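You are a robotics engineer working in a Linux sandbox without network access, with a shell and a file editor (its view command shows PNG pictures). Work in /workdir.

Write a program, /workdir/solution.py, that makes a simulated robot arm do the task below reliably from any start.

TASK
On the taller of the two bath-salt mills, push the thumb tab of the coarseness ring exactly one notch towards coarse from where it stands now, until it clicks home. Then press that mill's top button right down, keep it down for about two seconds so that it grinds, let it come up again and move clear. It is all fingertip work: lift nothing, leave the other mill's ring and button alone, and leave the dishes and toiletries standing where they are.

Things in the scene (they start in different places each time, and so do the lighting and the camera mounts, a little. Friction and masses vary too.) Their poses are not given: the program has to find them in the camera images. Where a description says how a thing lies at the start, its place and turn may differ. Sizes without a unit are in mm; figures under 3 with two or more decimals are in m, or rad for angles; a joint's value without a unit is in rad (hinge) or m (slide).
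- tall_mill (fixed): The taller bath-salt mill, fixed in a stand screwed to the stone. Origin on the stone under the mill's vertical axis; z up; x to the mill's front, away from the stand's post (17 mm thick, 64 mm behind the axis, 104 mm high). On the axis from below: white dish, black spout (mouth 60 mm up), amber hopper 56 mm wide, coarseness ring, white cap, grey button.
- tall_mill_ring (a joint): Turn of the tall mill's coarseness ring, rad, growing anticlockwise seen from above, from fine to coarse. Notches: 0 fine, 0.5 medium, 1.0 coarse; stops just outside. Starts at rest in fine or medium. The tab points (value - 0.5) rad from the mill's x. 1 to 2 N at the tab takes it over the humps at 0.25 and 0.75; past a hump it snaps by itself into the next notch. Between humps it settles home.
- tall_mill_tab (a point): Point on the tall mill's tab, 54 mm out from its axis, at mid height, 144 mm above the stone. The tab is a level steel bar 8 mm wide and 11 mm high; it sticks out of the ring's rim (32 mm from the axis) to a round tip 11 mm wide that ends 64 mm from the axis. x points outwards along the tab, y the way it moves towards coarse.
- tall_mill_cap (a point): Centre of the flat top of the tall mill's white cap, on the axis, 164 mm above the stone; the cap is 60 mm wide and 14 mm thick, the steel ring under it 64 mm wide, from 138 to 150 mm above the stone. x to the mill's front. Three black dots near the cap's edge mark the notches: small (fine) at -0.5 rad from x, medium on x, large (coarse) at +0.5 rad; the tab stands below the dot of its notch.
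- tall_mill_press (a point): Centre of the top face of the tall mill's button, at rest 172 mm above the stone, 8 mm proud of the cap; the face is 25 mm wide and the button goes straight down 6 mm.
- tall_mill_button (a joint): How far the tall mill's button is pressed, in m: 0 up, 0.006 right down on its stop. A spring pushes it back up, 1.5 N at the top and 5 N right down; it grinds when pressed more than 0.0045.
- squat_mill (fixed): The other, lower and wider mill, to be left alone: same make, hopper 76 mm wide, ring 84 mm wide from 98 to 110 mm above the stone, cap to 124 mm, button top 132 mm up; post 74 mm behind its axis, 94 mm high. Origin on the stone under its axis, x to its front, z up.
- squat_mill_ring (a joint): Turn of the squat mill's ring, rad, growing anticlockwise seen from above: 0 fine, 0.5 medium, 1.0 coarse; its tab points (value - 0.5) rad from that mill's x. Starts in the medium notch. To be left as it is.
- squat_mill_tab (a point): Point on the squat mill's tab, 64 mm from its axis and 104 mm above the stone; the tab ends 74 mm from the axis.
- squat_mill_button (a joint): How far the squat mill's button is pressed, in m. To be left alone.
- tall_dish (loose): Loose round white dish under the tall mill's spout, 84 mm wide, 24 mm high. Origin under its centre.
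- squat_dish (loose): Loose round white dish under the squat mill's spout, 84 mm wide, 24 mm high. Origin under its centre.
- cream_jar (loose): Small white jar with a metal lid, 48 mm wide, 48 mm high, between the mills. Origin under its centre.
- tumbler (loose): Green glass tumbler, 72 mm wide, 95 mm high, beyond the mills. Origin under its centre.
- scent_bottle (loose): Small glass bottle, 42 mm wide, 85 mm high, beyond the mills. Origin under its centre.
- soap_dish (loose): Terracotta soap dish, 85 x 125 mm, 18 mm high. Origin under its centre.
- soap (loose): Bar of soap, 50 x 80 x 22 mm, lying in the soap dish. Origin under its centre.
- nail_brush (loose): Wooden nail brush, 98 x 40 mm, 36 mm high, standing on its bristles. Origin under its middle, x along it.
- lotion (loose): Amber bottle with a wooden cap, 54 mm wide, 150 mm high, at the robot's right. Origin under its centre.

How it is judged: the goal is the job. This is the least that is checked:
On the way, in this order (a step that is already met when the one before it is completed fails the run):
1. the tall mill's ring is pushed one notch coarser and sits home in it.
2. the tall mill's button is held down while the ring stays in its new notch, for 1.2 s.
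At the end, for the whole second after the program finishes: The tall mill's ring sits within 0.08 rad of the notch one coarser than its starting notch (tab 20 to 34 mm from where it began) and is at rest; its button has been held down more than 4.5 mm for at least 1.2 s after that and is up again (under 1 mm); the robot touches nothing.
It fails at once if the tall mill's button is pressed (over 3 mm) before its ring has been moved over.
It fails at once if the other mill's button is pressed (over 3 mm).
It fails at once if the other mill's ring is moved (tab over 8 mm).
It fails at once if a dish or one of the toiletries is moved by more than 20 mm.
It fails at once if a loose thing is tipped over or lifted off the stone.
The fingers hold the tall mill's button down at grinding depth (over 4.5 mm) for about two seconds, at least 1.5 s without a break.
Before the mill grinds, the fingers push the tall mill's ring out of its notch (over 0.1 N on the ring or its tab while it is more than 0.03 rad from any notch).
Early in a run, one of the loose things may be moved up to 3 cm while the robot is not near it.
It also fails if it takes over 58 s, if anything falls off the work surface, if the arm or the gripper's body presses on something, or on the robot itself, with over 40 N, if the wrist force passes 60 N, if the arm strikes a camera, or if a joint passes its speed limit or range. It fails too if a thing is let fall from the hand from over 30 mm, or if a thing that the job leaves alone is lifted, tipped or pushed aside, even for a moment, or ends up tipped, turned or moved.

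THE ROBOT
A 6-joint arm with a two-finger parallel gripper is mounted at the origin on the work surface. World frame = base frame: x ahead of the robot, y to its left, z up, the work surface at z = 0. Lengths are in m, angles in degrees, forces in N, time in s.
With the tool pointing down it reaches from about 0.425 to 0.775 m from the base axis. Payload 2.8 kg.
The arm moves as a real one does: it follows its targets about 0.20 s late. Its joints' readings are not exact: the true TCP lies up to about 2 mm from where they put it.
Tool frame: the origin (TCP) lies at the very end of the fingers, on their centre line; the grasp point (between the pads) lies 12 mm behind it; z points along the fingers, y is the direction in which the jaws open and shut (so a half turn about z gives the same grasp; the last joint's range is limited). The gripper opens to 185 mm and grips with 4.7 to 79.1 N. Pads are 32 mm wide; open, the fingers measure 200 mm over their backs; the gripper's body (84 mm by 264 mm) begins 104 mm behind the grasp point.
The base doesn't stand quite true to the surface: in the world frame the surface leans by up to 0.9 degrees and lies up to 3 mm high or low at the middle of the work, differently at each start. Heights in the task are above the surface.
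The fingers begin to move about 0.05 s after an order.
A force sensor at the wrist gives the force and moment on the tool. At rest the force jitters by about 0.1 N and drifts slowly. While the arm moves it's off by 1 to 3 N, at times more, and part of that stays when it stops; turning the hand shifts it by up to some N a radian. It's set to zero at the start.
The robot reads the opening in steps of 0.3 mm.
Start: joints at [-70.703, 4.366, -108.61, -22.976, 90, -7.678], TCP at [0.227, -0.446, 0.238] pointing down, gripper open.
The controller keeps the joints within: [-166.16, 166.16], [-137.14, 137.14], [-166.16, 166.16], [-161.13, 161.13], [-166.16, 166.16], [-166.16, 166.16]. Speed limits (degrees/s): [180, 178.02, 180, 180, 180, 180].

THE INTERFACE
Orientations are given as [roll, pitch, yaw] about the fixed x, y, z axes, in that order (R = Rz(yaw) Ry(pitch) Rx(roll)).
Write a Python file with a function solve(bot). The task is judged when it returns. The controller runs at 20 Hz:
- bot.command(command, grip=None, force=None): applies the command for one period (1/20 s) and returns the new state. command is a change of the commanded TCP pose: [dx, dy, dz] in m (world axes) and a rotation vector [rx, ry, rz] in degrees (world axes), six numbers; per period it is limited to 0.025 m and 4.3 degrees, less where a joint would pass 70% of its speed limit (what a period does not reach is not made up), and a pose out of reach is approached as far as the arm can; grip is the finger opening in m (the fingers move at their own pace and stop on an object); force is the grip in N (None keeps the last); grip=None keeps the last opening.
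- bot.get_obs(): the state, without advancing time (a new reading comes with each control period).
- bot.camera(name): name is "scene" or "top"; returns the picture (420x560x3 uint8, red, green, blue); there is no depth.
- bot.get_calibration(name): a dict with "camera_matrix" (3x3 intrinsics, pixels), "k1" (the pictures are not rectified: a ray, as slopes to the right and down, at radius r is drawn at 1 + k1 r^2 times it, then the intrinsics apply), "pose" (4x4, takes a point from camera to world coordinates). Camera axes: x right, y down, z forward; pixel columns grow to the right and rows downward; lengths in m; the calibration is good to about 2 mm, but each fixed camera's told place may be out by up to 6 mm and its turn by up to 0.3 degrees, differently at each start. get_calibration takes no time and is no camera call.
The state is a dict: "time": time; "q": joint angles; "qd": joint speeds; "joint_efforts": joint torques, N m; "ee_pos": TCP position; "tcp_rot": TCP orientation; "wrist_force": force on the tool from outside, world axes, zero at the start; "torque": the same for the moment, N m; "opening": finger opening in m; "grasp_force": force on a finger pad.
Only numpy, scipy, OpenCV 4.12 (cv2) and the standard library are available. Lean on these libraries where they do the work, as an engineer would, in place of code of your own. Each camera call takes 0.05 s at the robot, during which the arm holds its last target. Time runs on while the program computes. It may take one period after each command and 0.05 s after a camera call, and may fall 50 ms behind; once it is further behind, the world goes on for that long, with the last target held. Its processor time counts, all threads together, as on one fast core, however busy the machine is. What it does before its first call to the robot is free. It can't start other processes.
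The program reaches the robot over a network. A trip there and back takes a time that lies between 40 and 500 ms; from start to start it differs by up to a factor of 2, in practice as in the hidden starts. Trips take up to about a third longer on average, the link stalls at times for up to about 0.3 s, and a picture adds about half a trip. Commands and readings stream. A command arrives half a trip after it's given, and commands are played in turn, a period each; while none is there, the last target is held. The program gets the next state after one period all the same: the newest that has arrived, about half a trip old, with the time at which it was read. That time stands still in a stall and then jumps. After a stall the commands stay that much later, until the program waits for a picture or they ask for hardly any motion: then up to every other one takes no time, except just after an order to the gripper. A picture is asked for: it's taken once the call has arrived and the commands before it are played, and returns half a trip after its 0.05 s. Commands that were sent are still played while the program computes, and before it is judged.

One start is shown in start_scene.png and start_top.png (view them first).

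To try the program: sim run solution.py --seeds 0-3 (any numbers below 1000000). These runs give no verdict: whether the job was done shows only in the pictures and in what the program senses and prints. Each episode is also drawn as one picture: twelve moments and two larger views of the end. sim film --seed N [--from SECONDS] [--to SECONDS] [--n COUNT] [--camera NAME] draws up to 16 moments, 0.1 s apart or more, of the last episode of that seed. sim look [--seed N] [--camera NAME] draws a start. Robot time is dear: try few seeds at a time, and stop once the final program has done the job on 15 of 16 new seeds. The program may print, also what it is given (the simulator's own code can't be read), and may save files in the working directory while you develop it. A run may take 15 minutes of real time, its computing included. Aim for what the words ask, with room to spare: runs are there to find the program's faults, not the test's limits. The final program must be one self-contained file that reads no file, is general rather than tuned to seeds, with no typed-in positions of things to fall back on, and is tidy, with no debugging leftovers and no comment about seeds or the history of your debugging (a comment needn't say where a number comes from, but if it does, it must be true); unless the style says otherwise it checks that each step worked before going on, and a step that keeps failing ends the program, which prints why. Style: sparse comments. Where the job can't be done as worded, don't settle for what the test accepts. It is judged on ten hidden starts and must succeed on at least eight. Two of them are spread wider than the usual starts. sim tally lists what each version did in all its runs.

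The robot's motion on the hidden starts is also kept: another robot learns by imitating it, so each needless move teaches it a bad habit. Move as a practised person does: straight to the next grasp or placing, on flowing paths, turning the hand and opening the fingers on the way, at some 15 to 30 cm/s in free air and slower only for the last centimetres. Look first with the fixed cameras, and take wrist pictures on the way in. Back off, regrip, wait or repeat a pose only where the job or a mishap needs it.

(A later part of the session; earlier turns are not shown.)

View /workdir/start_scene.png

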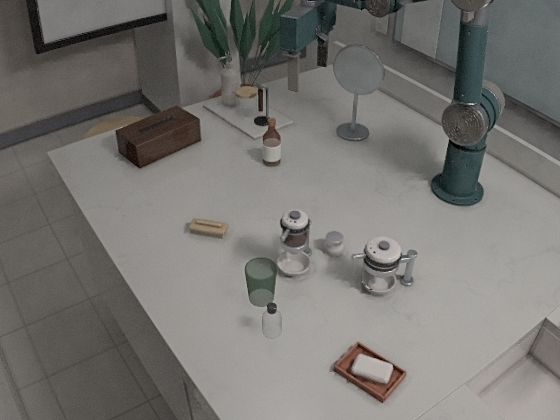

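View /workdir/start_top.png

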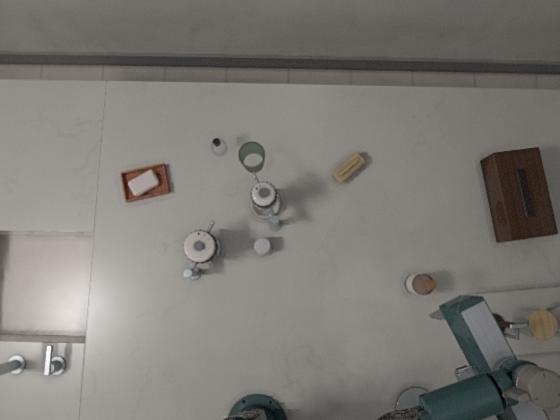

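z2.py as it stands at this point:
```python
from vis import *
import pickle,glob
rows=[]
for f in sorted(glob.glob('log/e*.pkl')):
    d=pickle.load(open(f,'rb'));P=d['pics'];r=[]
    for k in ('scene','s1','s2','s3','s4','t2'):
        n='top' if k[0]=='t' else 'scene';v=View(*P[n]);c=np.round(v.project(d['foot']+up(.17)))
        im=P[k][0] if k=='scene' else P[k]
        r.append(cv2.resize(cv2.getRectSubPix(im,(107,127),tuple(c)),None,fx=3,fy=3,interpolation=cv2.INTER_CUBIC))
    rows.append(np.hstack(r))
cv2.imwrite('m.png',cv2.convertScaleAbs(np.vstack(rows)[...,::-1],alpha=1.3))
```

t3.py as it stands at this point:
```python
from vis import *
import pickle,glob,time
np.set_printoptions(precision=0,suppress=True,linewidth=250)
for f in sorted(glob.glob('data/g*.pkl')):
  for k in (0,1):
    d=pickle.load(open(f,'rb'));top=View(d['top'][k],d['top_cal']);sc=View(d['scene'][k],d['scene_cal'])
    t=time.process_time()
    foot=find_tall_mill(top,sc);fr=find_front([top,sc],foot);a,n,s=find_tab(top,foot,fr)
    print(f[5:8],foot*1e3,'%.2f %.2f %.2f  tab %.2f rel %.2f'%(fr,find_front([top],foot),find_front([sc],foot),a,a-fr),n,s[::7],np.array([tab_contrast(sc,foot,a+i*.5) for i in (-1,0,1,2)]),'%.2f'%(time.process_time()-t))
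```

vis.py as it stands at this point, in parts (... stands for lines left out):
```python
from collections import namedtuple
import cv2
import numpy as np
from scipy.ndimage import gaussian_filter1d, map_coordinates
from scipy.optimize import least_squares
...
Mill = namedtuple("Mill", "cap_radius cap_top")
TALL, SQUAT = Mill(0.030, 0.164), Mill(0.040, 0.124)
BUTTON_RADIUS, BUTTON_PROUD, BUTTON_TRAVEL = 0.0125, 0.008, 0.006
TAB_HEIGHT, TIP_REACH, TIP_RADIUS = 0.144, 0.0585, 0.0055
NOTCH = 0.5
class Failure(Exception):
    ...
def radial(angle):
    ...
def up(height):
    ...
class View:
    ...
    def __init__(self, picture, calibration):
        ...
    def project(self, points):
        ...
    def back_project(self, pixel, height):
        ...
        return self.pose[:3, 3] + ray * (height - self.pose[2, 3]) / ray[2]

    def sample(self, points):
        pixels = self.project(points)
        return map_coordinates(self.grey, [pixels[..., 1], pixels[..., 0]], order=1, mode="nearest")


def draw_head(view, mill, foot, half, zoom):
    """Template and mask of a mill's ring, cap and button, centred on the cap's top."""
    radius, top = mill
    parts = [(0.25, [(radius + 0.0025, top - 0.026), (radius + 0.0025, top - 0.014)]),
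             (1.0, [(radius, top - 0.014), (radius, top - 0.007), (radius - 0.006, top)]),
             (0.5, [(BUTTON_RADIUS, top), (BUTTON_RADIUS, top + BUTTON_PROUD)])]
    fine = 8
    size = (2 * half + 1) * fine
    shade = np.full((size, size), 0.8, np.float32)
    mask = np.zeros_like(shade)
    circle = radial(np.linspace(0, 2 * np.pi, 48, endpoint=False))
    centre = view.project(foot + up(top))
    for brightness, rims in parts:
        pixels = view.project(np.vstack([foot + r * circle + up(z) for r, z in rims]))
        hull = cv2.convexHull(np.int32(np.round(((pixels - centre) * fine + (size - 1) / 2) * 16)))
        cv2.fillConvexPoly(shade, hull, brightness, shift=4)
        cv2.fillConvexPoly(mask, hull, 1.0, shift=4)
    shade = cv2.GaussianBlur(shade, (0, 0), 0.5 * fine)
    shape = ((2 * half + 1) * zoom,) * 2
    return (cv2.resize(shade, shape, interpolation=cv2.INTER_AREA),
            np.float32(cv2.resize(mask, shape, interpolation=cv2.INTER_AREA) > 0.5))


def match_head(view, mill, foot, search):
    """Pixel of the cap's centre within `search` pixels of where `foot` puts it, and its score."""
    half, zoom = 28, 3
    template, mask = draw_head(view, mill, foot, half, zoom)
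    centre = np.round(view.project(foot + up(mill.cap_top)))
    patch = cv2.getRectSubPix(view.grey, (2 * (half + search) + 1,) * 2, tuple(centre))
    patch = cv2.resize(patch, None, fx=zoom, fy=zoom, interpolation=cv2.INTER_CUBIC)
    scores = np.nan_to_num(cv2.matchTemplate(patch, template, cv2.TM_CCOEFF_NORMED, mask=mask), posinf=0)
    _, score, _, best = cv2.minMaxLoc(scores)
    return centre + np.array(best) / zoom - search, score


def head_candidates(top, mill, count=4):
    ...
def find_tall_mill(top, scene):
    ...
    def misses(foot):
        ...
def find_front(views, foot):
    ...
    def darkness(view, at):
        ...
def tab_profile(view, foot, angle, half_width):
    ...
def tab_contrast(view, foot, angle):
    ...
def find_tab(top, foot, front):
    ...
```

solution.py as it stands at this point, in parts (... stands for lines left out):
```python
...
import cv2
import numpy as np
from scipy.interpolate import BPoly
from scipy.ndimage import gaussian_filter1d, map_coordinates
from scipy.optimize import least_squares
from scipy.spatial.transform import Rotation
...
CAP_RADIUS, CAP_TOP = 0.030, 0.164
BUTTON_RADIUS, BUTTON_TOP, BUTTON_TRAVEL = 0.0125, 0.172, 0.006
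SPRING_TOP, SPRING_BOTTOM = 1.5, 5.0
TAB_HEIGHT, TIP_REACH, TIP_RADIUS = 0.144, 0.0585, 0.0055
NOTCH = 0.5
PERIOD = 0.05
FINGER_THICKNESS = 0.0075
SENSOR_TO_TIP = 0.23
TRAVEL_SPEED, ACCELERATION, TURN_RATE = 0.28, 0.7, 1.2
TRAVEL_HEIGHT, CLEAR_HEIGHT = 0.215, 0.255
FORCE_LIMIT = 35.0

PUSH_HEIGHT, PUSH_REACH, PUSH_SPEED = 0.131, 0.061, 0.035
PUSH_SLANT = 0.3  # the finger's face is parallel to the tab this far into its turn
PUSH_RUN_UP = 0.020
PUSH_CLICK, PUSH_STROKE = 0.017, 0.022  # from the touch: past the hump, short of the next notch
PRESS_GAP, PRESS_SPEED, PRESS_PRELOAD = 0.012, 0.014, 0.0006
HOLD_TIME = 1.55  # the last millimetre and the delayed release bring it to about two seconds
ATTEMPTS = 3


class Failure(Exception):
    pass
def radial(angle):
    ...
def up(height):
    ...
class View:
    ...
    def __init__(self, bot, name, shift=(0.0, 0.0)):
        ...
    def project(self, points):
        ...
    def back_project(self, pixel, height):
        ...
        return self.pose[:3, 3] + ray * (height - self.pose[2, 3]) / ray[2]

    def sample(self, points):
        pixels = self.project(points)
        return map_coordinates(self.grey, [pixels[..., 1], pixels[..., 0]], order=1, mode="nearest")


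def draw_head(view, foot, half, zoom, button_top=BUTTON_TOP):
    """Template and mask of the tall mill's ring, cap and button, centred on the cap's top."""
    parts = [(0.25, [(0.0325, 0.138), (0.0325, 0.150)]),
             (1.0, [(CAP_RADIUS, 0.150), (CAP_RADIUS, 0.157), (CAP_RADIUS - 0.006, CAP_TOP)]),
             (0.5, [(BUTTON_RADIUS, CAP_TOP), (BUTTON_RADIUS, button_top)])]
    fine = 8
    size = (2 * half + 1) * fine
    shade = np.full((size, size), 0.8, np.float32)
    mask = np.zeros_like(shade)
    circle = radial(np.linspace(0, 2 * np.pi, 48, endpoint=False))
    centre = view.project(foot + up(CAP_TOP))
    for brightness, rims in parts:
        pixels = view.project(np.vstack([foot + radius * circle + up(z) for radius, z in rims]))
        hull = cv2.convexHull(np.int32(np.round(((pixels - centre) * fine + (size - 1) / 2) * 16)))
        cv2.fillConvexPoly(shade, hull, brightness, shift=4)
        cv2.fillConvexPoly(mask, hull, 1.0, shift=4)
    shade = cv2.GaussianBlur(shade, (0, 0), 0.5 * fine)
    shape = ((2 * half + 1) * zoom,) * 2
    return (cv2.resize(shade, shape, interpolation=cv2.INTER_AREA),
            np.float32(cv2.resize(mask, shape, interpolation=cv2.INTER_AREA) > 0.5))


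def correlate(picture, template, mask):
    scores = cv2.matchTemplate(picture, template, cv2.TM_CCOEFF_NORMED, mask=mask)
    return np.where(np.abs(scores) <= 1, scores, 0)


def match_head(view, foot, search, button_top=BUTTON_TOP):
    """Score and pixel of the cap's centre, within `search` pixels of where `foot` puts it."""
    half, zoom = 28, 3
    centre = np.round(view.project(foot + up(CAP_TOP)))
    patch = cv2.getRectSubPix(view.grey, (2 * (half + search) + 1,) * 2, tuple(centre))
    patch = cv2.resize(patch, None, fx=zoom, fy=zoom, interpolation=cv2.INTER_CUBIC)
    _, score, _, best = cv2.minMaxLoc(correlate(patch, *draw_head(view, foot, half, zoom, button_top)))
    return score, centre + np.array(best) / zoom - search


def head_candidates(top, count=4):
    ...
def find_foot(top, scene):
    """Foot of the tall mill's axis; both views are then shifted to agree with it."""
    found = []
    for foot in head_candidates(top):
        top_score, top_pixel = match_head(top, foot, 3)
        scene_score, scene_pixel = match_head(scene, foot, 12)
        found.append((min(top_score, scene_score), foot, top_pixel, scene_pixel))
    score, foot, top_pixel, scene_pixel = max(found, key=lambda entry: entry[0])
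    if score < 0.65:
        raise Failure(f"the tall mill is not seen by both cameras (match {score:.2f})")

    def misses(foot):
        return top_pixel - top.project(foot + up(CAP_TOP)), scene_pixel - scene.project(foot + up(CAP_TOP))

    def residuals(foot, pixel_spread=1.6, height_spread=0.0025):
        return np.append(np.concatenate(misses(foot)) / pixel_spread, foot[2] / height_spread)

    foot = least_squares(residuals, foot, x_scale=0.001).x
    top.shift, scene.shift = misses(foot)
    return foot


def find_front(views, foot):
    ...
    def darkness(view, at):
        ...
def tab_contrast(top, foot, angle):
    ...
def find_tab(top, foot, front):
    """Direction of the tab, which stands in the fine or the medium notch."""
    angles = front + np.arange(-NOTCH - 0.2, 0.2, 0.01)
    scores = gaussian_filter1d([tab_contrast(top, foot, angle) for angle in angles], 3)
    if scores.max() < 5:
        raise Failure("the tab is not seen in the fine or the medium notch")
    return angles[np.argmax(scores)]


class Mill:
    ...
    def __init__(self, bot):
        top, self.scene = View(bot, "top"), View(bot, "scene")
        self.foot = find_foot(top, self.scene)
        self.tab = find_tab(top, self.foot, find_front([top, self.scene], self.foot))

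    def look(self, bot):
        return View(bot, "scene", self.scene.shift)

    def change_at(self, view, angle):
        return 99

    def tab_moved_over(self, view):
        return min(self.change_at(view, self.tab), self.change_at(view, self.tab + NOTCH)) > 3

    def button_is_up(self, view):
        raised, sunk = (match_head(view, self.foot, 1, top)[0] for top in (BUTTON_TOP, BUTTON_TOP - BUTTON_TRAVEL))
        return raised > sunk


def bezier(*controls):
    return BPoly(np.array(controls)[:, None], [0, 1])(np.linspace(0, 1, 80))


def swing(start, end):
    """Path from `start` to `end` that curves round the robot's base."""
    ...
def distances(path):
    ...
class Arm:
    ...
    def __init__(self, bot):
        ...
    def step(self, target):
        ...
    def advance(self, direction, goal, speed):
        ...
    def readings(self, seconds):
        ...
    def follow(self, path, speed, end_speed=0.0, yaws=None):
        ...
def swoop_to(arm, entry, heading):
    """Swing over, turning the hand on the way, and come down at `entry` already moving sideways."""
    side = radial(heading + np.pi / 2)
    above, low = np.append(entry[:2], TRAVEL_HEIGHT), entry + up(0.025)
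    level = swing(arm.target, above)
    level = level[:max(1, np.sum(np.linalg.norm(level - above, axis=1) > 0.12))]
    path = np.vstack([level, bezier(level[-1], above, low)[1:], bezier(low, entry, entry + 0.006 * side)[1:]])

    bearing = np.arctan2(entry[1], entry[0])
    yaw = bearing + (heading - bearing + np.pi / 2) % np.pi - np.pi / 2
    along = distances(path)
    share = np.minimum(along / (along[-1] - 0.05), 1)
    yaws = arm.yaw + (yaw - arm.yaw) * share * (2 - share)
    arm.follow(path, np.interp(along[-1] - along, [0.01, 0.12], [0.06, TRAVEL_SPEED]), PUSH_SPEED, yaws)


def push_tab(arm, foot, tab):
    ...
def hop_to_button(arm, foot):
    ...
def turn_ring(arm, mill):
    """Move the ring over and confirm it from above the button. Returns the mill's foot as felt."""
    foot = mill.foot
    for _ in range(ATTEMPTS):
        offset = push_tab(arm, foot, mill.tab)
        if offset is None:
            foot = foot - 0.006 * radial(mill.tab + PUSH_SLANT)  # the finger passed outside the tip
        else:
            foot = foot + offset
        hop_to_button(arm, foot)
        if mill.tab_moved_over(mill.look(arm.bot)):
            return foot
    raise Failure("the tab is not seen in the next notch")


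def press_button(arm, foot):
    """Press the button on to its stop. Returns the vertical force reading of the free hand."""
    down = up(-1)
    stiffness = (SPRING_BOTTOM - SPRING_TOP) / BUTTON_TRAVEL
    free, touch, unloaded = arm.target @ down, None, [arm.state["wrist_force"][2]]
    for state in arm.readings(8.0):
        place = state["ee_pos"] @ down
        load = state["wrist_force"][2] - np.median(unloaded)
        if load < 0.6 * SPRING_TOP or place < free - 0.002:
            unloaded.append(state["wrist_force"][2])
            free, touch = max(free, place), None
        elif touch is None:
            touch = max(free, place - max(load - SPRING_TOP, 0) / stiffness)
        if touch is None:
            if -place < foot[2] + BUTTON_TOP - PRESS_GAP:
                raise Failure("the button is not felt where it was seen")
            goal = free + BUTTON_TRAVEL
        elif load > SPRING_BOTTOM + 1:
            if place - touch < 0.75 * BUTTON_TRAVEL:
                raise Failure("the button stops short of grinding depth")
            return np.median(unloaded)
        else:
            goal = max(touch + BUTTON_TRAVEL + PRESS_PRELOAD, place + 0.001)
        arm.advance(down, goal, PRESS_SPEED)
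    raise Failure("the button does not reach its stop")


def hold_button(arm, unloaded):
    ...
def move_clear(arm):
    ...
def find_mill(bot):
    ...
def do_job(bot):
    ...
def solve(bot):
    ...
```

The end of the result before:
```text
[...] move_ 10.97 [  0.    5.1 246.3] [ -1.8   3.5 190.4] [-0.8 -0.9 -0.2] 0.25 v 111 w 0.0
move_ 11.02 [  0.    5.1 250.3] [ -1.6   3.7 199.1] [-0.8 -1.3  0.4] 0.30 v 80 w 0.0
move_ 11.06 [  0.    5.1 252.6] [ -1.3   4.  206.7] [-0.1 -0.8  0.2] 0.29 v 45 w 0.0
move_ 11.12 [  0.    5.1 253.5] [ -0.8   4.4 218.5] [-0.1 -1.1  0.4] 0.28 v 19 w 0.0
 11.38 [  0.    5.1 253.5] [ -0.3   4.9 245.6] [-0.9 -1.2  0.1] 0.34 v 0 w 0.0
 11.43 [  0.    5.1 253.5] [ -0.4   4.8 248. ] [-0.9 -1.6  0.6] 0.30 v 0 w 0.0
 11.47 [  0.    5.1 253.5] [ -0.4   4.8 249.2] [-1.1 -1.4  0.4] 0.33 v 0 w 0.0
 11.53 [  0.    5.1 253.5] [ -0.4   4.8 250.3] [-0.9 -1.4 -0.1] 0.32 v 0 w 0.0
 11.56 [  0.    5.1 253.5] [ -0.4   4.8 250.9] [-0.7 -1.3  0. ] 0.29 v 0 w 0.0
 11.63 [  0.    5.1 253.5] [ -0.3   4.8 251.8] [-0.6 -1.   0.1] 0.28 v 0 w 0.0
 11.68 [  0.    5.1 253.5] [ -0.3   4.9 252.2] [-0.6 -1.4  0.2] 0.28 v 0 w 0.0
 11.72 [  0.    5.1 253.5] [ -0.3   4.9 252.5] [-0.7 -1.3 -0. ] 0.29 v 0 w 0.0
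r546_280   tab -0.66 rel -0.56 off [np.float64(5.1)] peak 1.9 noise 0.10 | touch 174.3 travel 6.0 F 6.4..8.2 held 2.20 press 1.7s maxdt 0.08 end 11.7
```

```bash
cd /workdir; python3 rep.py -v log/r527_-206.pkl | grep -E "^(press|hold)" | head -60
cat > t4.py <<'E'
import sys,pickle,glob,numpy as np,cv2
from solution import *
np.set_printoptions(precision=1,suppress=True,linewidth=200)
class B:
    def __init__(s,im,cal): s.im=im;s.cal=cal
    def camera(s,n): return s.im
    def get_calibration(s,n): return s.cal
class B2:
    def __init__(s,ims,cal): s.im=ims;s.cal=cal
    def camera(s,n): return s.im[n]
    def get_calibration(s,n): return s.cal[n]
def cases():
    for f in sorted(glob.glob('log/e*.pkl')):
        P=pickle.load(open(f,'rb'))['pics'];cal={n:P[n][1] for n in('top','scene')}
        yield f,Mill(B2({n:P[n][0] for n in cal},cal)),[P['s3'],P['s5']],cal['scene']
    for f in sorted(glob.glob('log/r*.pkl')):
        d=pickle.load(open(f,'rb'));P=d['pics']
        yield f,Mill(B2(dict(P[:2]),d['cal'])),[p[1] for p in P[2:]],d['cal']['scene']
    if '-g' in sys.argv:
      for f in sorted(glob.glob('data/g*.pkl')):
        d=pickle.load(open(f,'rb'));cal={n:d[n+'_cal'] for n in('top','scene')}
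        yield f,Mill(B2({n:d[n][0] for n in cal},cal)),[d['scene'][1]],cal['scene']
rows=[]
for f,m,ims,cal in cases():
    s=f'{f:20}';r=[]
    for im in ims:
        v=m.look(B(im,cal))
        s+=f' | {np.array([m.change_at(v,m.tab+k*.5) for k in (-1,0,1,2)])} {m.tab_moved_over(v)} up %.3f %.3f'%tuple(match_head(v,m.foot,1,t)[0] for t in(.172,.166))
        c=tuple(np.round(v.project(m.foot+up(.15))));cut=lambda g:cv2.resize(cv2.getRectSubPix(g,(71,61),c),None,fx=4,fy=4,interpolation=cv2.INTER_CUBIC)
        r+=[cut(v.grey)*1.3,128+3*cut(v.grey-m.scene.grey)]
    print(s)
    if len(r)==4: rows.append(np.hstack([cut(m.scene.grey)*1.3]+r))
cv2.imwrite('m.png',np.vstack(rows[-7:]).clip(0,255).astype(np.uint8))
E
python3 t4.py
```

View /workdir/m.png

```text
press 5.51 [  0.    0.5 183.3] [  3.2   1.6 188.8] [ 2.6 -1.3 -0.6] 0.14 v 14 w 0.0
press 5.57 [  0.    0.5 182.6] [  2.2   1.3 187.5] [ 2.9 -1.3 -0.2] 0.04 v 14 w 0.0
press 5.61 [  0.    0.5 181.9] [  1.8   1.  187.1] [ 2.9 -1.4 -0.2] 0.09 v 14 w 0.0
press 5.67 [  0.    0.5 181.2] [  1.5   0.6 186.8] [ 2.8 -1.6  0. ] 0.13 v 14 w 0.0
press 5.71 [  0.    0.5 180.5] [  1.3   0.3 186.6] [ 2.9 -1.5  0.3] 0.14 v 14 w 0.0
press 5.77 [  0.    0.5 179.8] [  1.    0.1 186.3] [ 2.8 -1.5  0.1] 0.13 v 14 w 0.0
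press 5.82 [  0.    0.5 179.1] [  0.9  -0.1 185.9] [ 2.7 -1.7  0.5] 0.08 v 14 w 0.0
press 5.87 [  0.    0.5 178.4] [  0.7  -0.1 185.1] [ 2.9 -1.7  0.1] 0.16 v 14 w 0.0
press 5.92 [  0.    0.5 178. ] [  0.6  -0.1 184. ] [ 2.6 -1.7 -0.1] 0.14 v 8 w 0.0
press 5.96 [  0.    0.5 178. ] [  0.4  -0.1 183.1] [ 2.7 -1.5  0. ] 0.15 v 0 w 0.0
press 6.01 [  0.    0.5 177.3] [  0.3  -0.  181.9] [ 2.8 -1.8 -0.2] 0.10 v 14 w 0.0
press 6.07 [  0.    0.5 176.6] [  0.2  -0.  180.8] [ 3.  -1.6 -0.2] 0.14 v 14 w 0.0
press 6.12 [  0.    0.5 175.9] [  0.1   0.  180. ] [ 2.7 -1.5 -0.3] 0.11 v 14 w 0.0
press 6.16 [  0.    0.5 175.2] [  0.1   0.  179.5] [ 2.8 -1.6 -0.3] 0.17 v 14 w 0.0
press 6.22 [  0.    0.5 174.5] [  0.1  -0.1 179. ] [ 3.1 -1.5  0.2] 0.16 v 14 w 0.0
press 6.27 [  0.    0.5 173.8] [  0.2  -0.  178.4] [ 2.8 -1.6  0.2] 0.14 v 14 w 0.0
press 6.31 [  0.    0.5 173.1] [  0.1  -0.  177.9] [ 2.7 -1.7  0.1] 0.16 v 14 w 0.0
press 6.37 [  0.    0.5 172.4] [  0.1  -0.1 177.1] [ 2.5 -1.6  0.3] 0.16 v 14 w 0.0
press 6.42 [  0.    0.5 171.7] [  0.1  -0.  176.3] [ 2.9 -1.8  0.1] 0.17 v 14 w 0.0
press 6.46 [  0.    0.5 171. ] [  0.1  -0.  175.7] [ 2.6 -1.6 -0.1] 0.15 v 14 w 0.0
press 6.52 [  0.    0.5 170.3] [  0.1  -0.  174.9] [ 2.6 -1.2  1. ] 0.04 v 14 w 0.0
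press 6.57 [  0.    0.5 169.6] [  0.1  -0.  174.3] [ 1.7 -0.6  1.8] -0.67 v 14 w 0.0
press 6.62 [  0.    0.5 168.9] [  0.1  -0.  173.6] [ 1.2 -0.5  2.2] -0.86 v 14 w 0.0
press 6.67 [  0.    0.5 168.3] [  0.1  -0.  172.9] [ 1.  -0.6  2.6] -1.00 v 12 w 0.0
press 6.72 [  0.    0.5 168.3] [  0.1  -0.  172.2] [ 0.6 -0.4  2.8] -1.16 v 0 w 0.0
press 6.76 [  0.    0.5 168.3] [  0.1  -0.  171.7] [ 0.4 -0.   3.1] -1.31 v 0 w 0.0
press 6.80 [  0.    0.5 168.3] [  0.1  -0.  171.1] [0.1 0.1 3.5] -1.36 v 0 w 0.0
press 6.86 [  0.    0.5 168.3] [  0.1  -0.  170.4] [ 0.1 -0.2  3.9] -1.30 v 0 w 0.0
press 6.92 [  0.    0.5 168.3] [  0.1  -0.  169.8] [-0.  -0.2  4.3] -1.30 v 0 w 0.0
press 6.96 [  0.    0.5 168.3] [  0.1  -0.  169.6] [-0.2 -0.2  4.5] -1.42 v 0 w 0.0
press 7.02 [  0.    0.5 168.3] [  0.1  -0.  169.4] [-0.4 -0.1  4.6] -1.54 v 0 w 0.0
press 7.07 [  0.    0.5 168.3] [  0.   -0.  169.3] [-0.7 -0.   4.7] -1.61 v 0 w 0.0
press 7.12 [  0.    0.5 168.3] [  0.1  -0.  169.3] [-0.7 -0.   4.6] -1.63 v 0 w 0.0
press 7.17 [  0.    0.5 168.3] [  0.1  -0.  169.2] [-0.7  0.   4.7] -1.66 v 0 w 0.0
press 7.22 [  0.    0.5 168.2] [  0.1  -0.  169.2] [-0.7  0.   4.7] -1.69 v 1 w 0.0
press 7.27 [  0.    0.5 168.2] [  0.1  -0.  169.2] [-0.7  0.1  4.8] -1.68 v 0 w 0.0
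press 7.32 [  0.    0.5 168.2] [  0.1  -0.  169.2] [-0.7  0.1  4.9] -1.66 v 0 w 0.0
press 7.37 [  0.    0.5 168.2] [  0.1  -0.  169.1] [-0.5  0.1  4.8] -1.65 v 0 w 0.0
press 7.41 [  0.    0.5 168.1] [  0.1  -0.  169.1] [-0.6  0.1  4.7] -1.66 v 1 w 0.0
press 7.46 [  0.    0.5 168.1] [  0.1  -0.  169.1] [-0.6  0.1  4.8] -1.65 v 0 w 0.0
press 7.51 [  0.    0.5 168.1] [  0.1  -0.  169.1] [-0.5  0.2  4.7] -1.63 v 1 w 0.0
press 7.57 [  0.    0.5 168.1] [  0.1  -0.1 169. ] [-0.6  0.1  4.9] -1.63 v 1 w 0.0
press 7.61 [  0.    0.5 168. ] [  0.1  -0.  169. ] [-0.6  0.2  4.9] -1.59 v 0 w 0.0
press 7.67 [  0.    0.5 168. ] [  0.1  -0.  169. ] [-0.6  0.1  4.7] -1.62 v 1 w 0.0
press 7.72 [  0.    0.5 168. ] [  0.1  -0.  168.9] [-0.7  0.1  4.8] -1.61 v 1 w 0.0
press 7.76 [  0.    0.5 167.9] [  0.1  -0.  168.9] [-0.4 -0.   4.7] -1.59 v 0 w 0.0
press 7.82 [  0.    0.5 167.9] [  0.   -0.  168.9] [-0.7  0.2  5.3] -1.80 v 0 w 0.0
press 7.87 [  0.    0.5 167.9] [  0.1  -0.1 168.9] [-1.   0.3  5.6] -2.00 v 1 w 0.0
press 7.91 [  0.    0.5 167.9] [  0.1  -0.  168.9] [-1.3  0.6  5.7] -2.14 v 0 w 0.0
press 7.96 [  0.    0.5 167.9] [  0.1  -0.  168.9] [-1.5  0.7  6. ] -2.27 v 0 w 0.0
hold_ 8.02 [  0.    0.5 167.9] [  0.1  -0.  168.9] [-1.7  0.8  6.4] -2.46 v 0 w 0.0
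hold_ 8.07 [  0.    0.5 167.9] [  0.1  -0.1 168.9] [-1.9  0.9  6.6] -2.65 v 0 w 0.0
hold_ 8.12 [  0.    0.5 167.9] [  0.1  -0.1 168.8] [-2.   1.1  6.8] -2.70 v 0 w 0.0
hold_ 8.17 [  0.    0.5 167.9] [  0.1  -0.  168.8] [-2.1  1.1  6.8] -2.81 v 0 w 0.0
hold_ 8.20 [  0.    0.5 167.9] [  0.1  -0.  168.8] [-2.   1.1  6.8] -2.77 v 0 w 0.0
hold_ 8.27 [  0.    0.5 167.9] [  0.1  -0.  168.9] [-2.1  1.3  6.9] -2.84 v 0 w 0.0
hold_ 8.32 [  0.    0.5 167.9] [  0.1  -0.  168.8] [-2.   1.3  6.7] -2.79 v 0 w 0.0
hold_ 8.37 [  0.    0.5 167.9] [  0.1  -0.  168.9] [-2.   1.2  6.9] -2.89 v 0 w 0.0
hold_ 8.42 [  0.    0.5 167.9] [  0.1  -0.  168.8] [-2.1  1.2  6.9] -2.81 v 0 w 0.0
hold_ 8.47 [  0.    0.5 167.9] [  0.1  -0.  168.8] [-2.2  1.3  7. ] -2.86 v 0 w 0.0
log/e460_204.pkl     | [99 99 99 99] True up 0.869 0.824 | [99 99 99 99] True up 0.895 0.906
log/e499_-243.pkl    | [99 99 99 99] True up 0.898 0.872 | [99 99 99 99] True up 0.907 0.888
log/e525_96.pkl      | [99 99 99 99] True up 0.842 0.806 | [99 99 99 99] True up 0.875 0.880
log/r510_-143.pkl    | [99 99 99 99] True up 0.898 0.885 | [99 99 99 99] True up 0.902 0.898
log/r527_-206.pkl    | [99 99 99 99] True up 0.903 0.874 | [99 99 99 99] True up 0.906 0.886
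log/r546_280.pkl     | [99 99 99 99] True up 0.909 0.892 | [99 99 99 99] True up 0.927 0.921
```

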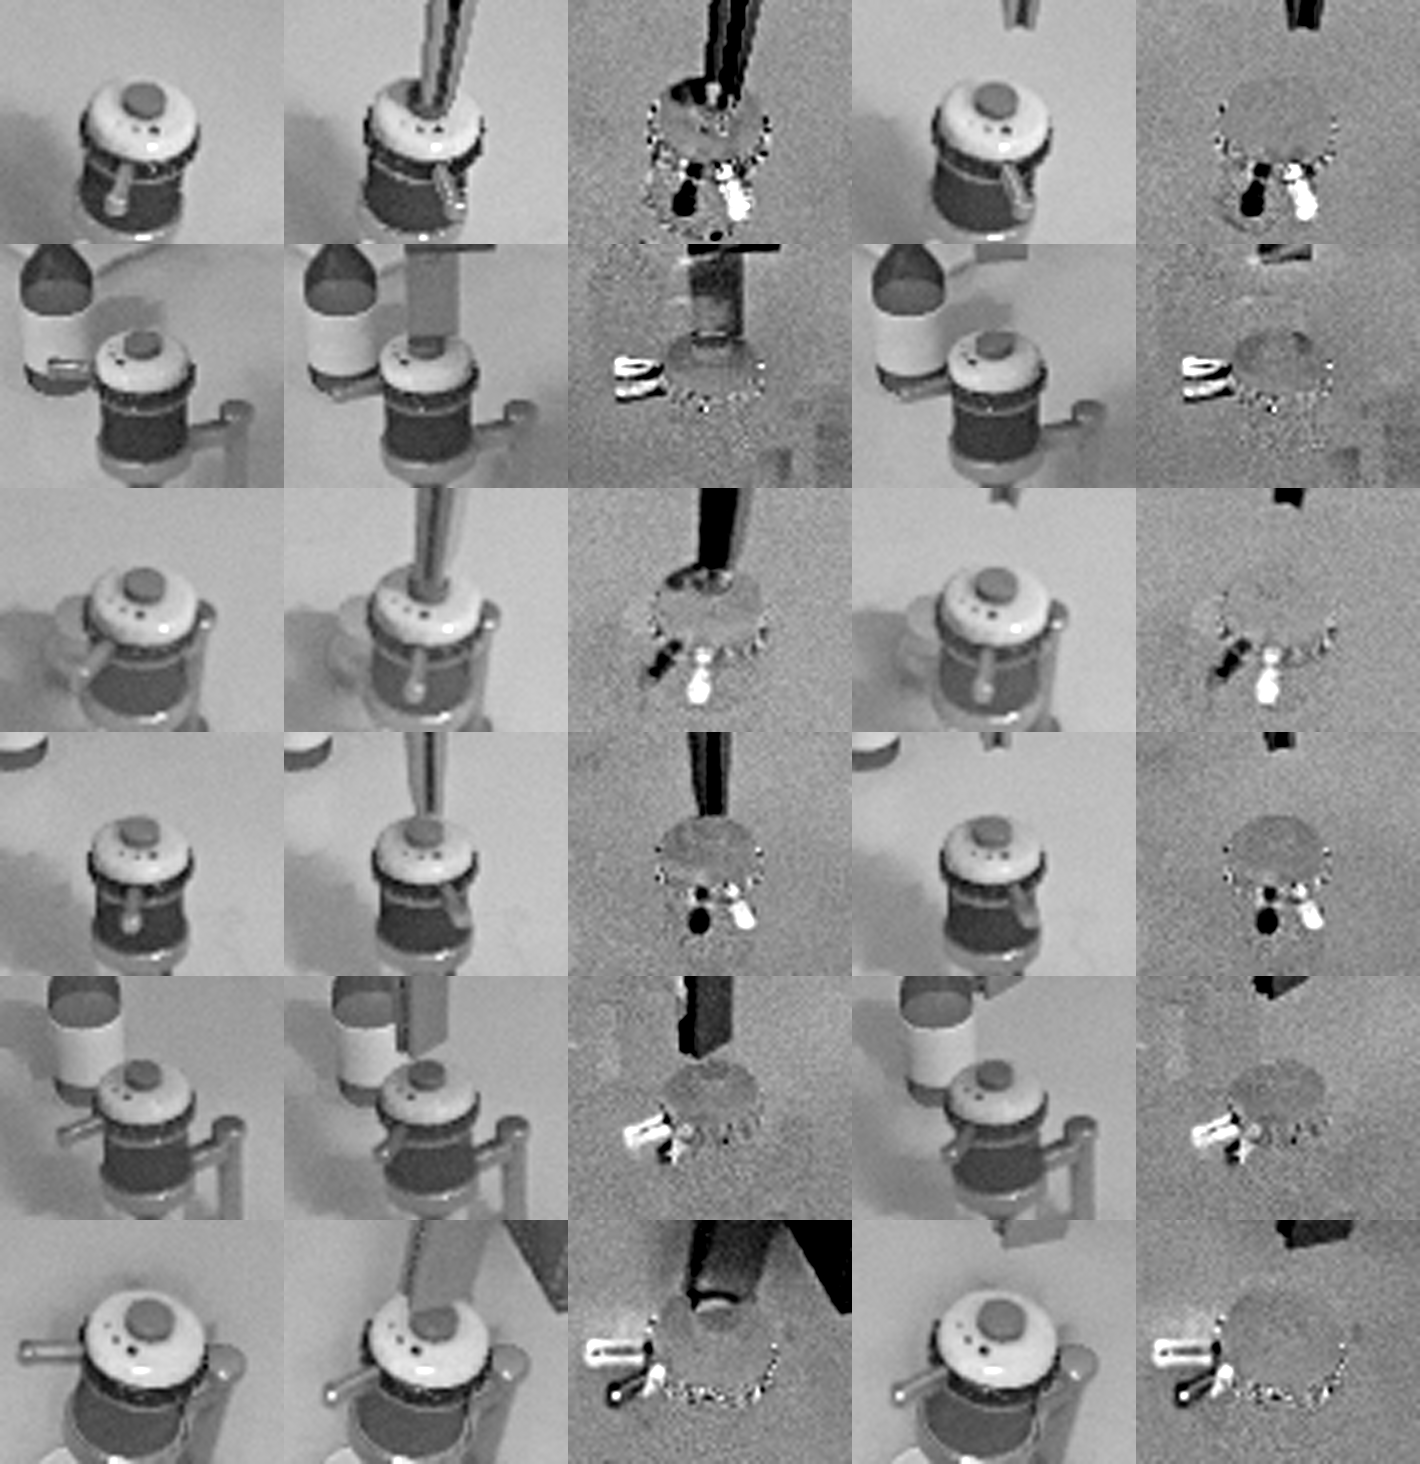

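```bash
cd /workdir; python3 - <<'E'
s=open('solution.py').read()
def rep(a,b):
    global s
    assert s.count(a)==1,a
    s=s.replace(a,b)
rep(s[s.index("    def change_at"):s.index("def bezier")],'''    def brightening(self, view, points):
        return view.sample(self.foot + points) - self.scene.sample(self.foot + points)

    def change_at(self, view, angle):
        """Change of the picture where a tab at `angle` lies, apart from shadows around it."""
        along = np.linspace(0.044, 0.060, 9)[:, None, None] * radial(angle) + up(TAB_HEIGHT)
        across = np.linspace(-0.003, 0.003, 3)[:, None] * radial(angle + np.pi / 2)
        around = np.linspace(0.066, 0.080, 8)[:, None, None] * radial(angle + np.linspace(-0.6, 0.6, 25))
        shadow = np.median(self.brightening(view, around + up(TAB_HEIGHT)))
        return np.abs(self.brightening(view, along + across) - shadow).mean()

    def tab_moved_over(self, view):
        changes = [self.change_at(view, angle) for angle in (self.tab, self.tab + NOTCH)]
        return min(changes) > 3.5 and sum(changes) > 12

    def button_is_up(self, view):
        """A sunk button would show the white cap where the far edge of its face was."""
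        x, y, _ = self.foot - view.pose[:3, 3]
        edge = 0.7 * BUTTON_RADIUS * radial(np.arctan2(y, x) + np.linspace(-0.5, 0.5, 7))
        return self.brightening(view, edge + up(BUTTON_TOP)).mean() < 15


''')
rep("half, zoom, button_top=BUTTON_TOP)","half, zoom)")
rep("(BUTTON_RADIUS, button_top)","(BUTTON_RADIUS, BUTTON_TOP)")
rep("search, button_top=BUTTON_TOP)","search)")
rep("half, zoom, button_top)","half, zoom)")
rep("0.012, 0.014, 0.0006","0.012, 0.014, 0.0009")
rep("> 0.45:","> 0.5:")
rep("place + 0.001)","place + 1.5 * PRESS_PRELOAD)")
rep('''    free, touch, unloaded = arm.target @ down, None, [arm.state["wrist_force"][2]]
''','''    free, touch, unloaded = arm.target @ down, None, []
''')
rep('''        load = state["wrist_force"][2] - np.median(unloaded)
        if load < 0.6 * SPRING_TOP or place < free - 0.002:
''','''        load = state["wrist_force"][2] - np.median(unloaded) if len(unloaded) > 6 else 0.0
        if load < 0.6 * SPRING_TOP:
''')
open('solution.py','w').write(s)
t=open('t4.py').read()
t=t.replace("""up %.3f %.3f'%tuple(match_head(v,m.foot,1,t)[0] for t in(.172,.166))""","""up {m.button_is_up(v)}'
        x,y,_=m.foot-v.pose[:3,3];e=m.foot+.00875*radial(np.arctan2(y,x)+np.linspace(-.5,.5,7))+up(.172)
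        s+=' %.0f sunk~%.0f'%((v.sample(e)-m.scene.sample(e)).mean(),(v.sample(e+up(.006))-m.scene.sample(e)).mean())""")
open('t4.py','w').write(t)
E
python3 t4.py -g
```

```text
log/e460_204.pkl     | [ 3.7 55.8 48.3  1.4] True up True -25 sunk~-32 | [ 2.2 54.3 49.   1.7] True up True 2 sunk~35
log/e499_-243.pkl    | [ 1.7 31.7 24.2  2.2] True up True -3 sunk~-1 | [ 1.1 32.2 24.9  2.1] True up True -0 sunk~6
log/e525_96.pkl      | [ 2.5 31.7 31.6  2.8] True up True -31 sunk~-32 | [ 2.7 32.  35.1  2.1] True up True 6 sunk~48
log/r510_-143.pkl    | [ 2.  49.  36.1  1.1] True up True -5 sunk~-22 | [ 1.4 48.8 35.8  1. ] True up True -5 sunk~45
log/r527_-206.pkl    | [ 1.4 30.4 27.9  2.8] True up True -2 sunk~36 | [ 1.8 30.3 26.8  2.6] True up True 4 sunk~50
log/r546_280.pkl     | [ 6.3 25.8 24.6  2.5] True up True 4 sunk~2 | [ 6.7 25.5 24.2  2.4] True up True -1 sunk~41
data/g00.pkl         | [1.6 1.1 1.7 1.5] False up True 0 sunk~0
data/g01.pkl         | [1.5 1.2 2.6 1.8] False up True -3 sunk~37
data/g02.pkl         | [1.6 1.4 2.9 1.2] False up True -1 sunk~29
data/g03.pkl         | [1.3 1.5 2.2 2.3] False up True 0 sunk~42
data/g04.pkl         | [1.4 1.5 1.2 2. ] False up True 1 sunk~41
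data/g05.pkl         | [1.6 1.7 2.7 1.2] False up True 3 sunk~37
data/g06.pkl         | [1.  1.3 1.1 2.2] False up True 0 sunk~41
data/g07.pkl         | [1.8 1.3 1.2 2.1] False up True 2 sunk~24
data/g08.pkl         | [0.9 2.1 1.  2. ] False up True 0 sunk~29
data/g09.pkl         | [1.6 1.7 1.6 1. ] False up True 0 sunk~40
data/g10.pkl         | [1.  1.5 1.9 2.4] False up True -2 sunk~26
data/g11.pkl         | [1.9 1.8 2.5 3.1] False up True -2 sunk~32
```

```bash
cd /workdir; sed -i 's/min(changes) > 3.5 and sum(changes) > 12/min(changes) > 4 and sum(changes) > 15/' solution.py; mkdir -p old; mv log/* old; cat solution.py wrap_tail.py > dev.py; sim run dev.py --seeds 6-11 | grep -v -e drawn -e printed; python3 rep.py log/r*; python3 t4.py
```

View /workdir/m.png

```text
seed 6: ran (12.32 s, 0.12 s of it while the program computed)
  peaks (forces smoothed over 0.04 s; joint_speed as a share of its limit): {'wrist_N': 15.31, 'joint_speed': 0.19}
    Done: ring one notch coarser, button held down and up again.
    log/r572_-80.pkl
seed 7: ran (13.12 s, 0.11 s of it while the program computed)
  peaks (forces smoothed over 0.04 s; joint_speed as a share of its limit): {'wrist_N': 12.4, 'joint_speed': 0.2}
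    Done: ring one notch coarser, button held down and up again.
    log/r469_247.pkl
seed 8: ran (11.88 s, 0.11 s of it while the program computed)
  peaks (forces smoothed over 0.04 s; joint_speed as a share of its limit): {'wrist_N': 11.04, 'joint_speed': 0.22}
    Done: ring one notch coarser, button held down and up again.
    log/r444_-237.pkl
seed 9: ran (11.33 s, 0.1 s of it while the program computed)
  peaks (forces smoothed over 0.04 s; joint_speed as a share of its limit): {'wrist_N': 12.27, 'joint_speed': 0.24}
    Done: ring one notch coarser, button held down and up again.
    log/r499_-226.pkl
seed 10: ran (12.07 s, 0.09 s of it while the program computed)
  peaks (forces smoothed over 0.04 s; joint_speed as a share of its limit): {'wrist_N': 12.06, 'joint_speed': 0.22}
    Done: ring one notch coarser, button held down and up again.
    log/r546_-84.pkl
seed 11: ran (12.31 s, 0.11 s of it while the program computed)
  peaks (forces smoothed over 0.04 s; joint_speed as a share of its limit): {'wrist_N': 11.86, 'joint_speed': 0.25}
    Done: ring one notch coarser, button held down and up again.
    log/r422_-224.pkl
6 run
r422_-224  tab -0.09 rel -0.04 off [np.float64(0.9)] peak 2.4 noise 0.05 | touch 169.1 travel 5.5 F 7.2..9.8 held 2.39 press 2.3s maxdt 0.23 end 10.9
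r444_-237  tab -0.54 rel -0.52 off [np.float64(2.1)] peak 2.0 noise 0.09 | touch 172.6 travel 5.7 F 6.2..8.7 held 2.31 press 2.0s maxdt 0.08 end 10.4
r469_247   tab  0.32 rel  0.02 off [np.float64(-3.2)] peak 2.3 noise 0.09 | touch 175.6 travel 5.9 F 7.4..10.3 held 2.36 press 1.9s maxdt 0.07 end 11.4
r499_-226  tab -0.06 rel -0.03 off [np.float64(-5.1)] peak 2.2 noise 0.07 | touch 172.3 travel 5.6 F 6.6..9.6 held 2.20 press 1.9s maxdt 0.07 end 9.9
r546_-84   tab  0.33 rel  0.03 off [np.float64(-1.3)] peak 2.1 noise 0.09 | touch 173.9 travel 5.6 F 7.9..9.2 held 2.11 press 1.6s maxdt 0.09 end 10.7
r572_-80   tab -0.32 rel -0.48 off [np.float64(0.6)] peak 2.7 noise 0.11 | touch 174.4 travel 5.7 F 6.3..11.5 held 2.23 press 1.8s maxdt 0.07 end 10.9
log/r422_-224.pkl    | [ 3.8  7.4 33.8  4.1] True up True -16 sunk~47 | [ 4.6  7.2 33.4  4.1] True up True -10 sunk~42
log/r444_-237.pkl    | [ 1.4 38.7 19.1  7.2] True up True -15 sunk~37 | [ 0.7 38.8 19.2  6.5] True up True -8 sunk~34
log/r469_247.pkl     | [ 1.8 54.3 33.7  1. ] True up True -44 sunk~-41 | [ 1.7 52.4 36.5  1.2] True up True 3 sunk~42
log/r499_-226.pkl    | [ 4.3  9.1 44.9  3. ] True up True -6 sunk~26 | [ 3.8  9.9 45.4  3.9] True up True -4 sunk~27
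log/r546_-84.pkl     | [ 1.6 22.1 36.   2.5] True up True -7 sunk~-8 | [ 0.8 22.7 36.4  2.2] True up True 3 sunk~36
log/r572_-80.pkl     | [ 1.4 40.6 25.5  2.3] True up True -8 sunk~23 | [ 1.3 41.3 25.3  2.8] True up True -1 sunk~46
```

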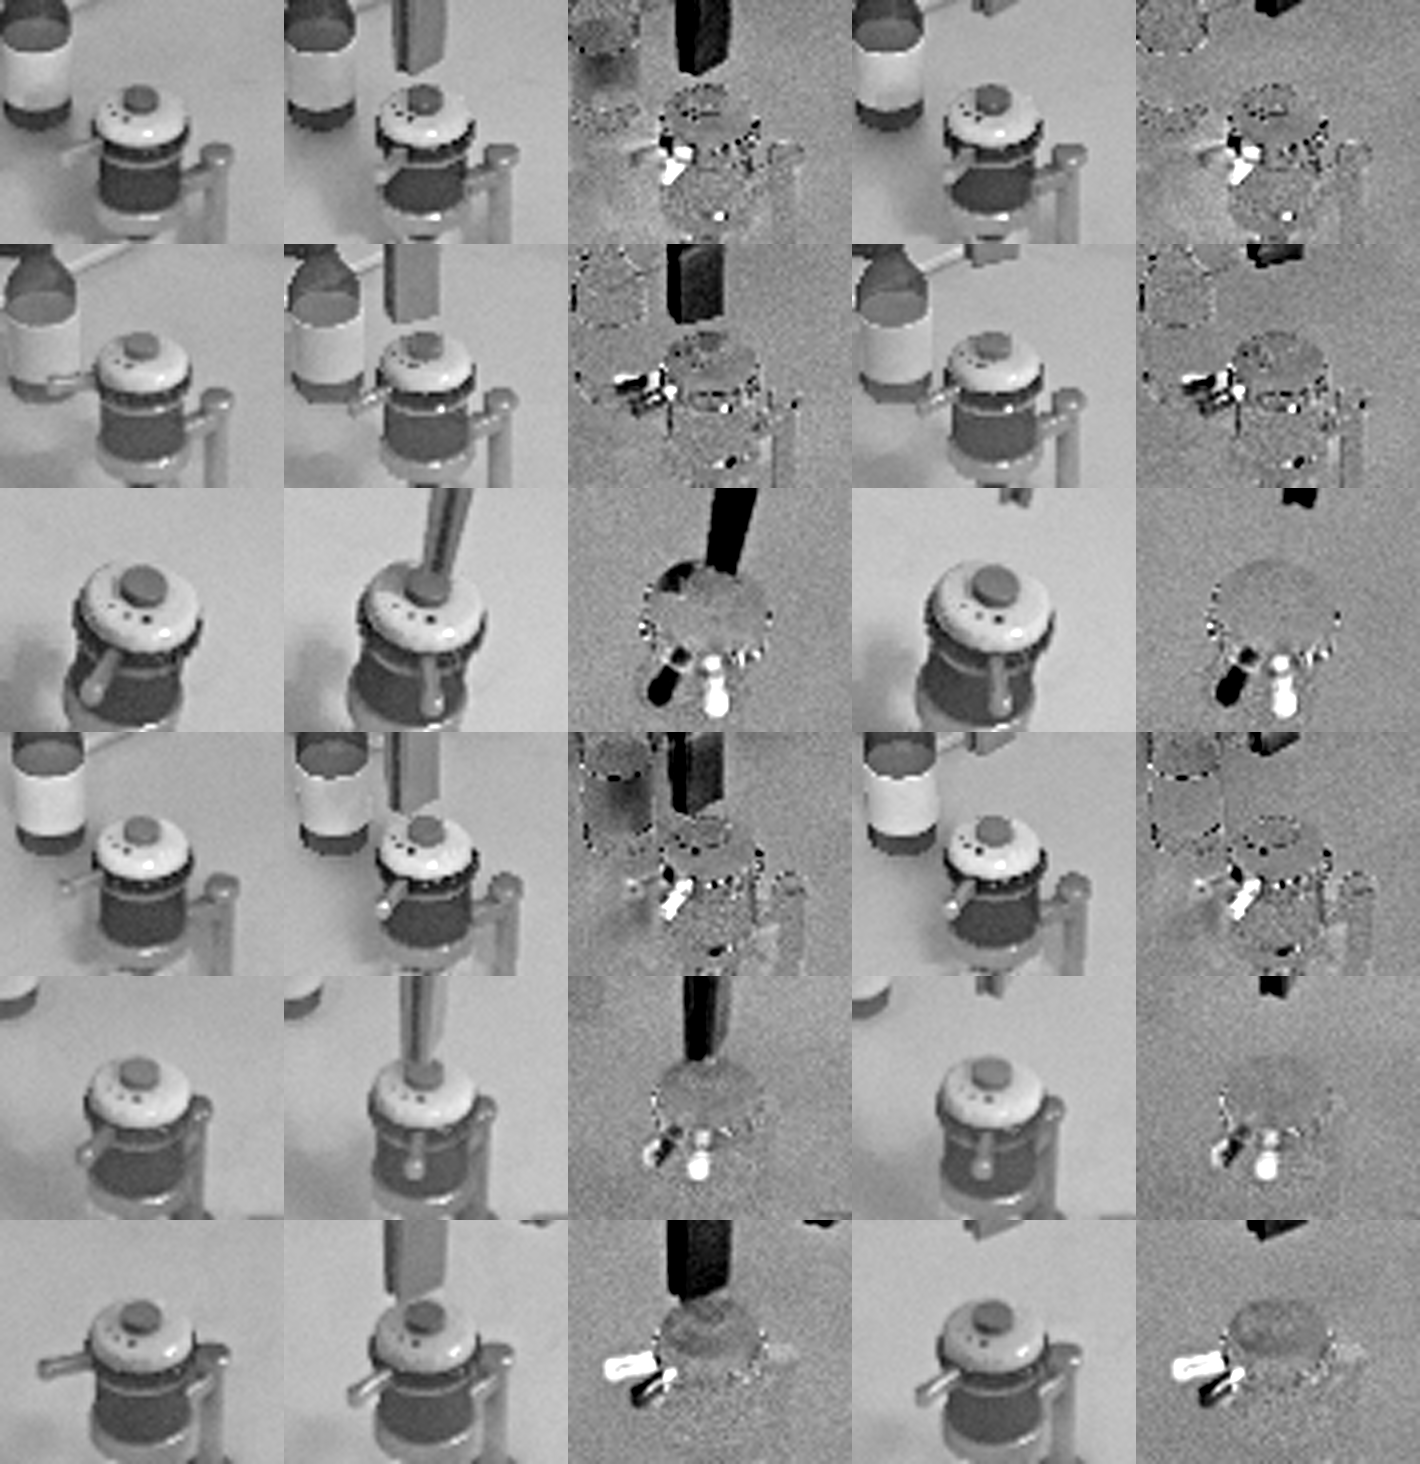

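```bash
cd /workdir; python3 - <<'E'
s=open('solution.py').read()
def rep(a,b):
    global s
    assert s.count(a)==1,a
    s=s.replace(a,b)
rep('''        changes = [self.change_at(view, angle) for angle in (self.tab, self.tab + NOTCH)]
        return min(changes) > 4 and sum(changes) > 15
''','''        return self.change_at(view, self.tab) + self.change_at(view, self.tab + NOTCH) > 16
''')
rep("score < 0.65","score < 0.58")
rep('''    angles = front + np.arange(-NOTCH - 0.2, 0.2, 0.01)
''','''    angles = front + np.add.outer([-NOTCH, 0], np.linspace(-0.15, 0.15, 31)).ravel()
''')
rep('''    level = level[:max(1, np.sum(np.linalg.norm(level - above, axis=1) > 0.12))]
    path = np.vstack([level, bezier(level[-1], above, low)[1:], bezier(low, entry, entry + 0.006 * side)[1:]])
''','''    cut = np.sum(np.linalg.norm(level - above, axis=1) > 0.14)
    ahead = level[cut] + (level[cut + 1] - level[cut]) * (len(level) - cut) / 2
    path = np.vstack([level[:cut], bezier(level[cut], ahead, above, low),
                      bezier(low, entry, entry + 0.006 * side)[1:]])
''')
rep(s[s.index("    foot = mill.foot\n"):s.index('    raise Failure("the tab is not seen in the next')],'''    foot, felt = mill.foot, False
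    for _ in range(ATTEMPTS):
        offset = push_tab(arm, foot, mill.tab)
        gone = felt and offset is None
        if offset is not None:
            foot, felt = foot + offset, True
        hop_to_button(arm, foot)
        if mill.tab_moved_over(mill.look(arm.bot)) or gone:
            return foot
        foot = foot - 0.006 * radial(mill.tab + PUSH_SLANT)  # the finger missed the tip or slid off it
''')
rep('"the tab is not seen in the next notch"','"the tab does not go over into the next notch"')
open('solution.py','w').write(s)
E
python3 - <<'E'
import sys;sys.argv=['x']
import pickle,glob,numpy as np
from solution import *
class B2:
    def __init__(s,ims,cal): s.im=ims;s.cal=cal
    def camera(s,n): return s.im[n]
    def get_calibration(s,n): return s.cal[n]
for f in sorted(glob.glob('data/g*.pkl')):
    d=pickle.load(open(f,'rb'));cal={n:d[n+'_cal'] for n in('top','scene')};m=Mill(B2({n:d[n][0] for n in cal},cal));print(np.round(m.foot*1e3),round(m.tab,2),end='; ')
# commanded approach paths over a wide spread: clearance and step limits
class F:
    def __init__(s): s.p=np.array([.227,-.446,.238]);s.P=[];s.C=[]
    def get_obs(s): return dict(ee_pos=s.p,tcp_rot=[180,0,-63])
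    def command(s,c,**k): s.p=s.p+c[:3];s.P.append(s.p);s.C.append(c);return s.get_obs()
rng=np.random.default_rng(0);res=[]
for i in range(300):
    foot=np.array([rng.uniform(.4,.63),rng.uniform(-.33,.36),0]);tab=rng.uniform(-1.4,1.2);h=tab+.3;b=F();a=Arm(b)
    e=foot+up(.131)+.061*radial(h)-.0503*radial(h+np.pi/2);swoop_to(a,e,h);P=np.array(b.P);C=np.array(b.C)
    near=np.linalg.norm(P[:,:2]-foot[:2],axis=1)<.058
    res.append((P[near,2].min() if near.any() else 1,np.abs(C[:,5]).max(),np.linalg.norm(C[:,:3],axis=1).max(),len(P)))
res=np.array(res);print('\n',res.min(0),res.max(0))
E
mv log/* old; cat solution.py > dev.py; cat >> dev.py <<'E'
_init=Mill.__init__
_push=push_tab
_n=[0]
def push_tab(arm,foot,tab):
    _n[0]+=1
    r=_push(arm,foot+(.024 if _n[0]==1 else .006)*radial(tab+.3),tab);print('attempt',_n[0],r);return r
E
cat wrap_tail.py >> dev.py; sim run dev.py --seeds 12; python3 rep.py log/r*;python3 t4.py
```

```text
[ 499. -243.   -1.] -0.83; [525.  97.   3.] 0.23; [460. 205.   0.] 0.52; [ 528. -207.    1.] -0.11; [547. 280.   2.] -0.66; [ 511. -144.   -1.] 0.81; [572. -80.  -0.] -0.32; [ 500. -227.    0.] -0.07; [ 445. -238.   -0.] -0.54; [470. 247.   1.] 0.31; [547. -84.  -0.] 0.33; [ 423. -225.   -0.] -0.09; 
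 [2.00726549e-01 1.16850020e-03 1.36351749e-02 3.50000000e+01] [1.00000000e+00 3.43675751e+00 1.39986696e-02 9.60000000e+01]
seed 12: ran (17.23 s, 0.07 s of it while the program computed)
  peaks (forces smoothed over 0.04 s; joint_speed as a share of its limit): {'wrist_N': 18.99, 'joint_speed': 0.22}
  printed:
    attempt 1 None
    attempt 2 [ 0.00039833 -0.00267493 -0.        ]
    Done: ring one notch coarser, button held down and up again.
    log/r439_278.pkl
seed 12 drawn, picture: /workdir/pics/film_25_12.png
1 run
r439_278   tab -0.15 rel -0.03 off [None, np.float64(-2.7)] peak 1.5 noise 0.09 | touch 169.7 travel 5.5 F 11.9..14.8 held 2.05 press 2.0s maxdt 0.07 end 15.8
log/r439_278.pkl     | [1.1 2.5 1.5 2.4] False up True -3 sunk~-0 | [ 1.7 30.6 48.7  2.1] True up True -3 sunk~3 | [ 1.3 30.3 50.1  2.4] True up True -3 sunk~22
Traceback (most recent call last):
  File "/workdir/t4.py", line 35, in <module>
    cv2.imwrite('m.png',np.vstack(rows[-7:]).clip(0,255).astype(np.uint8))
                        ~~~~~~~~~^^^^^^^^^^^
ValueError: need at least one array to concatenate
```

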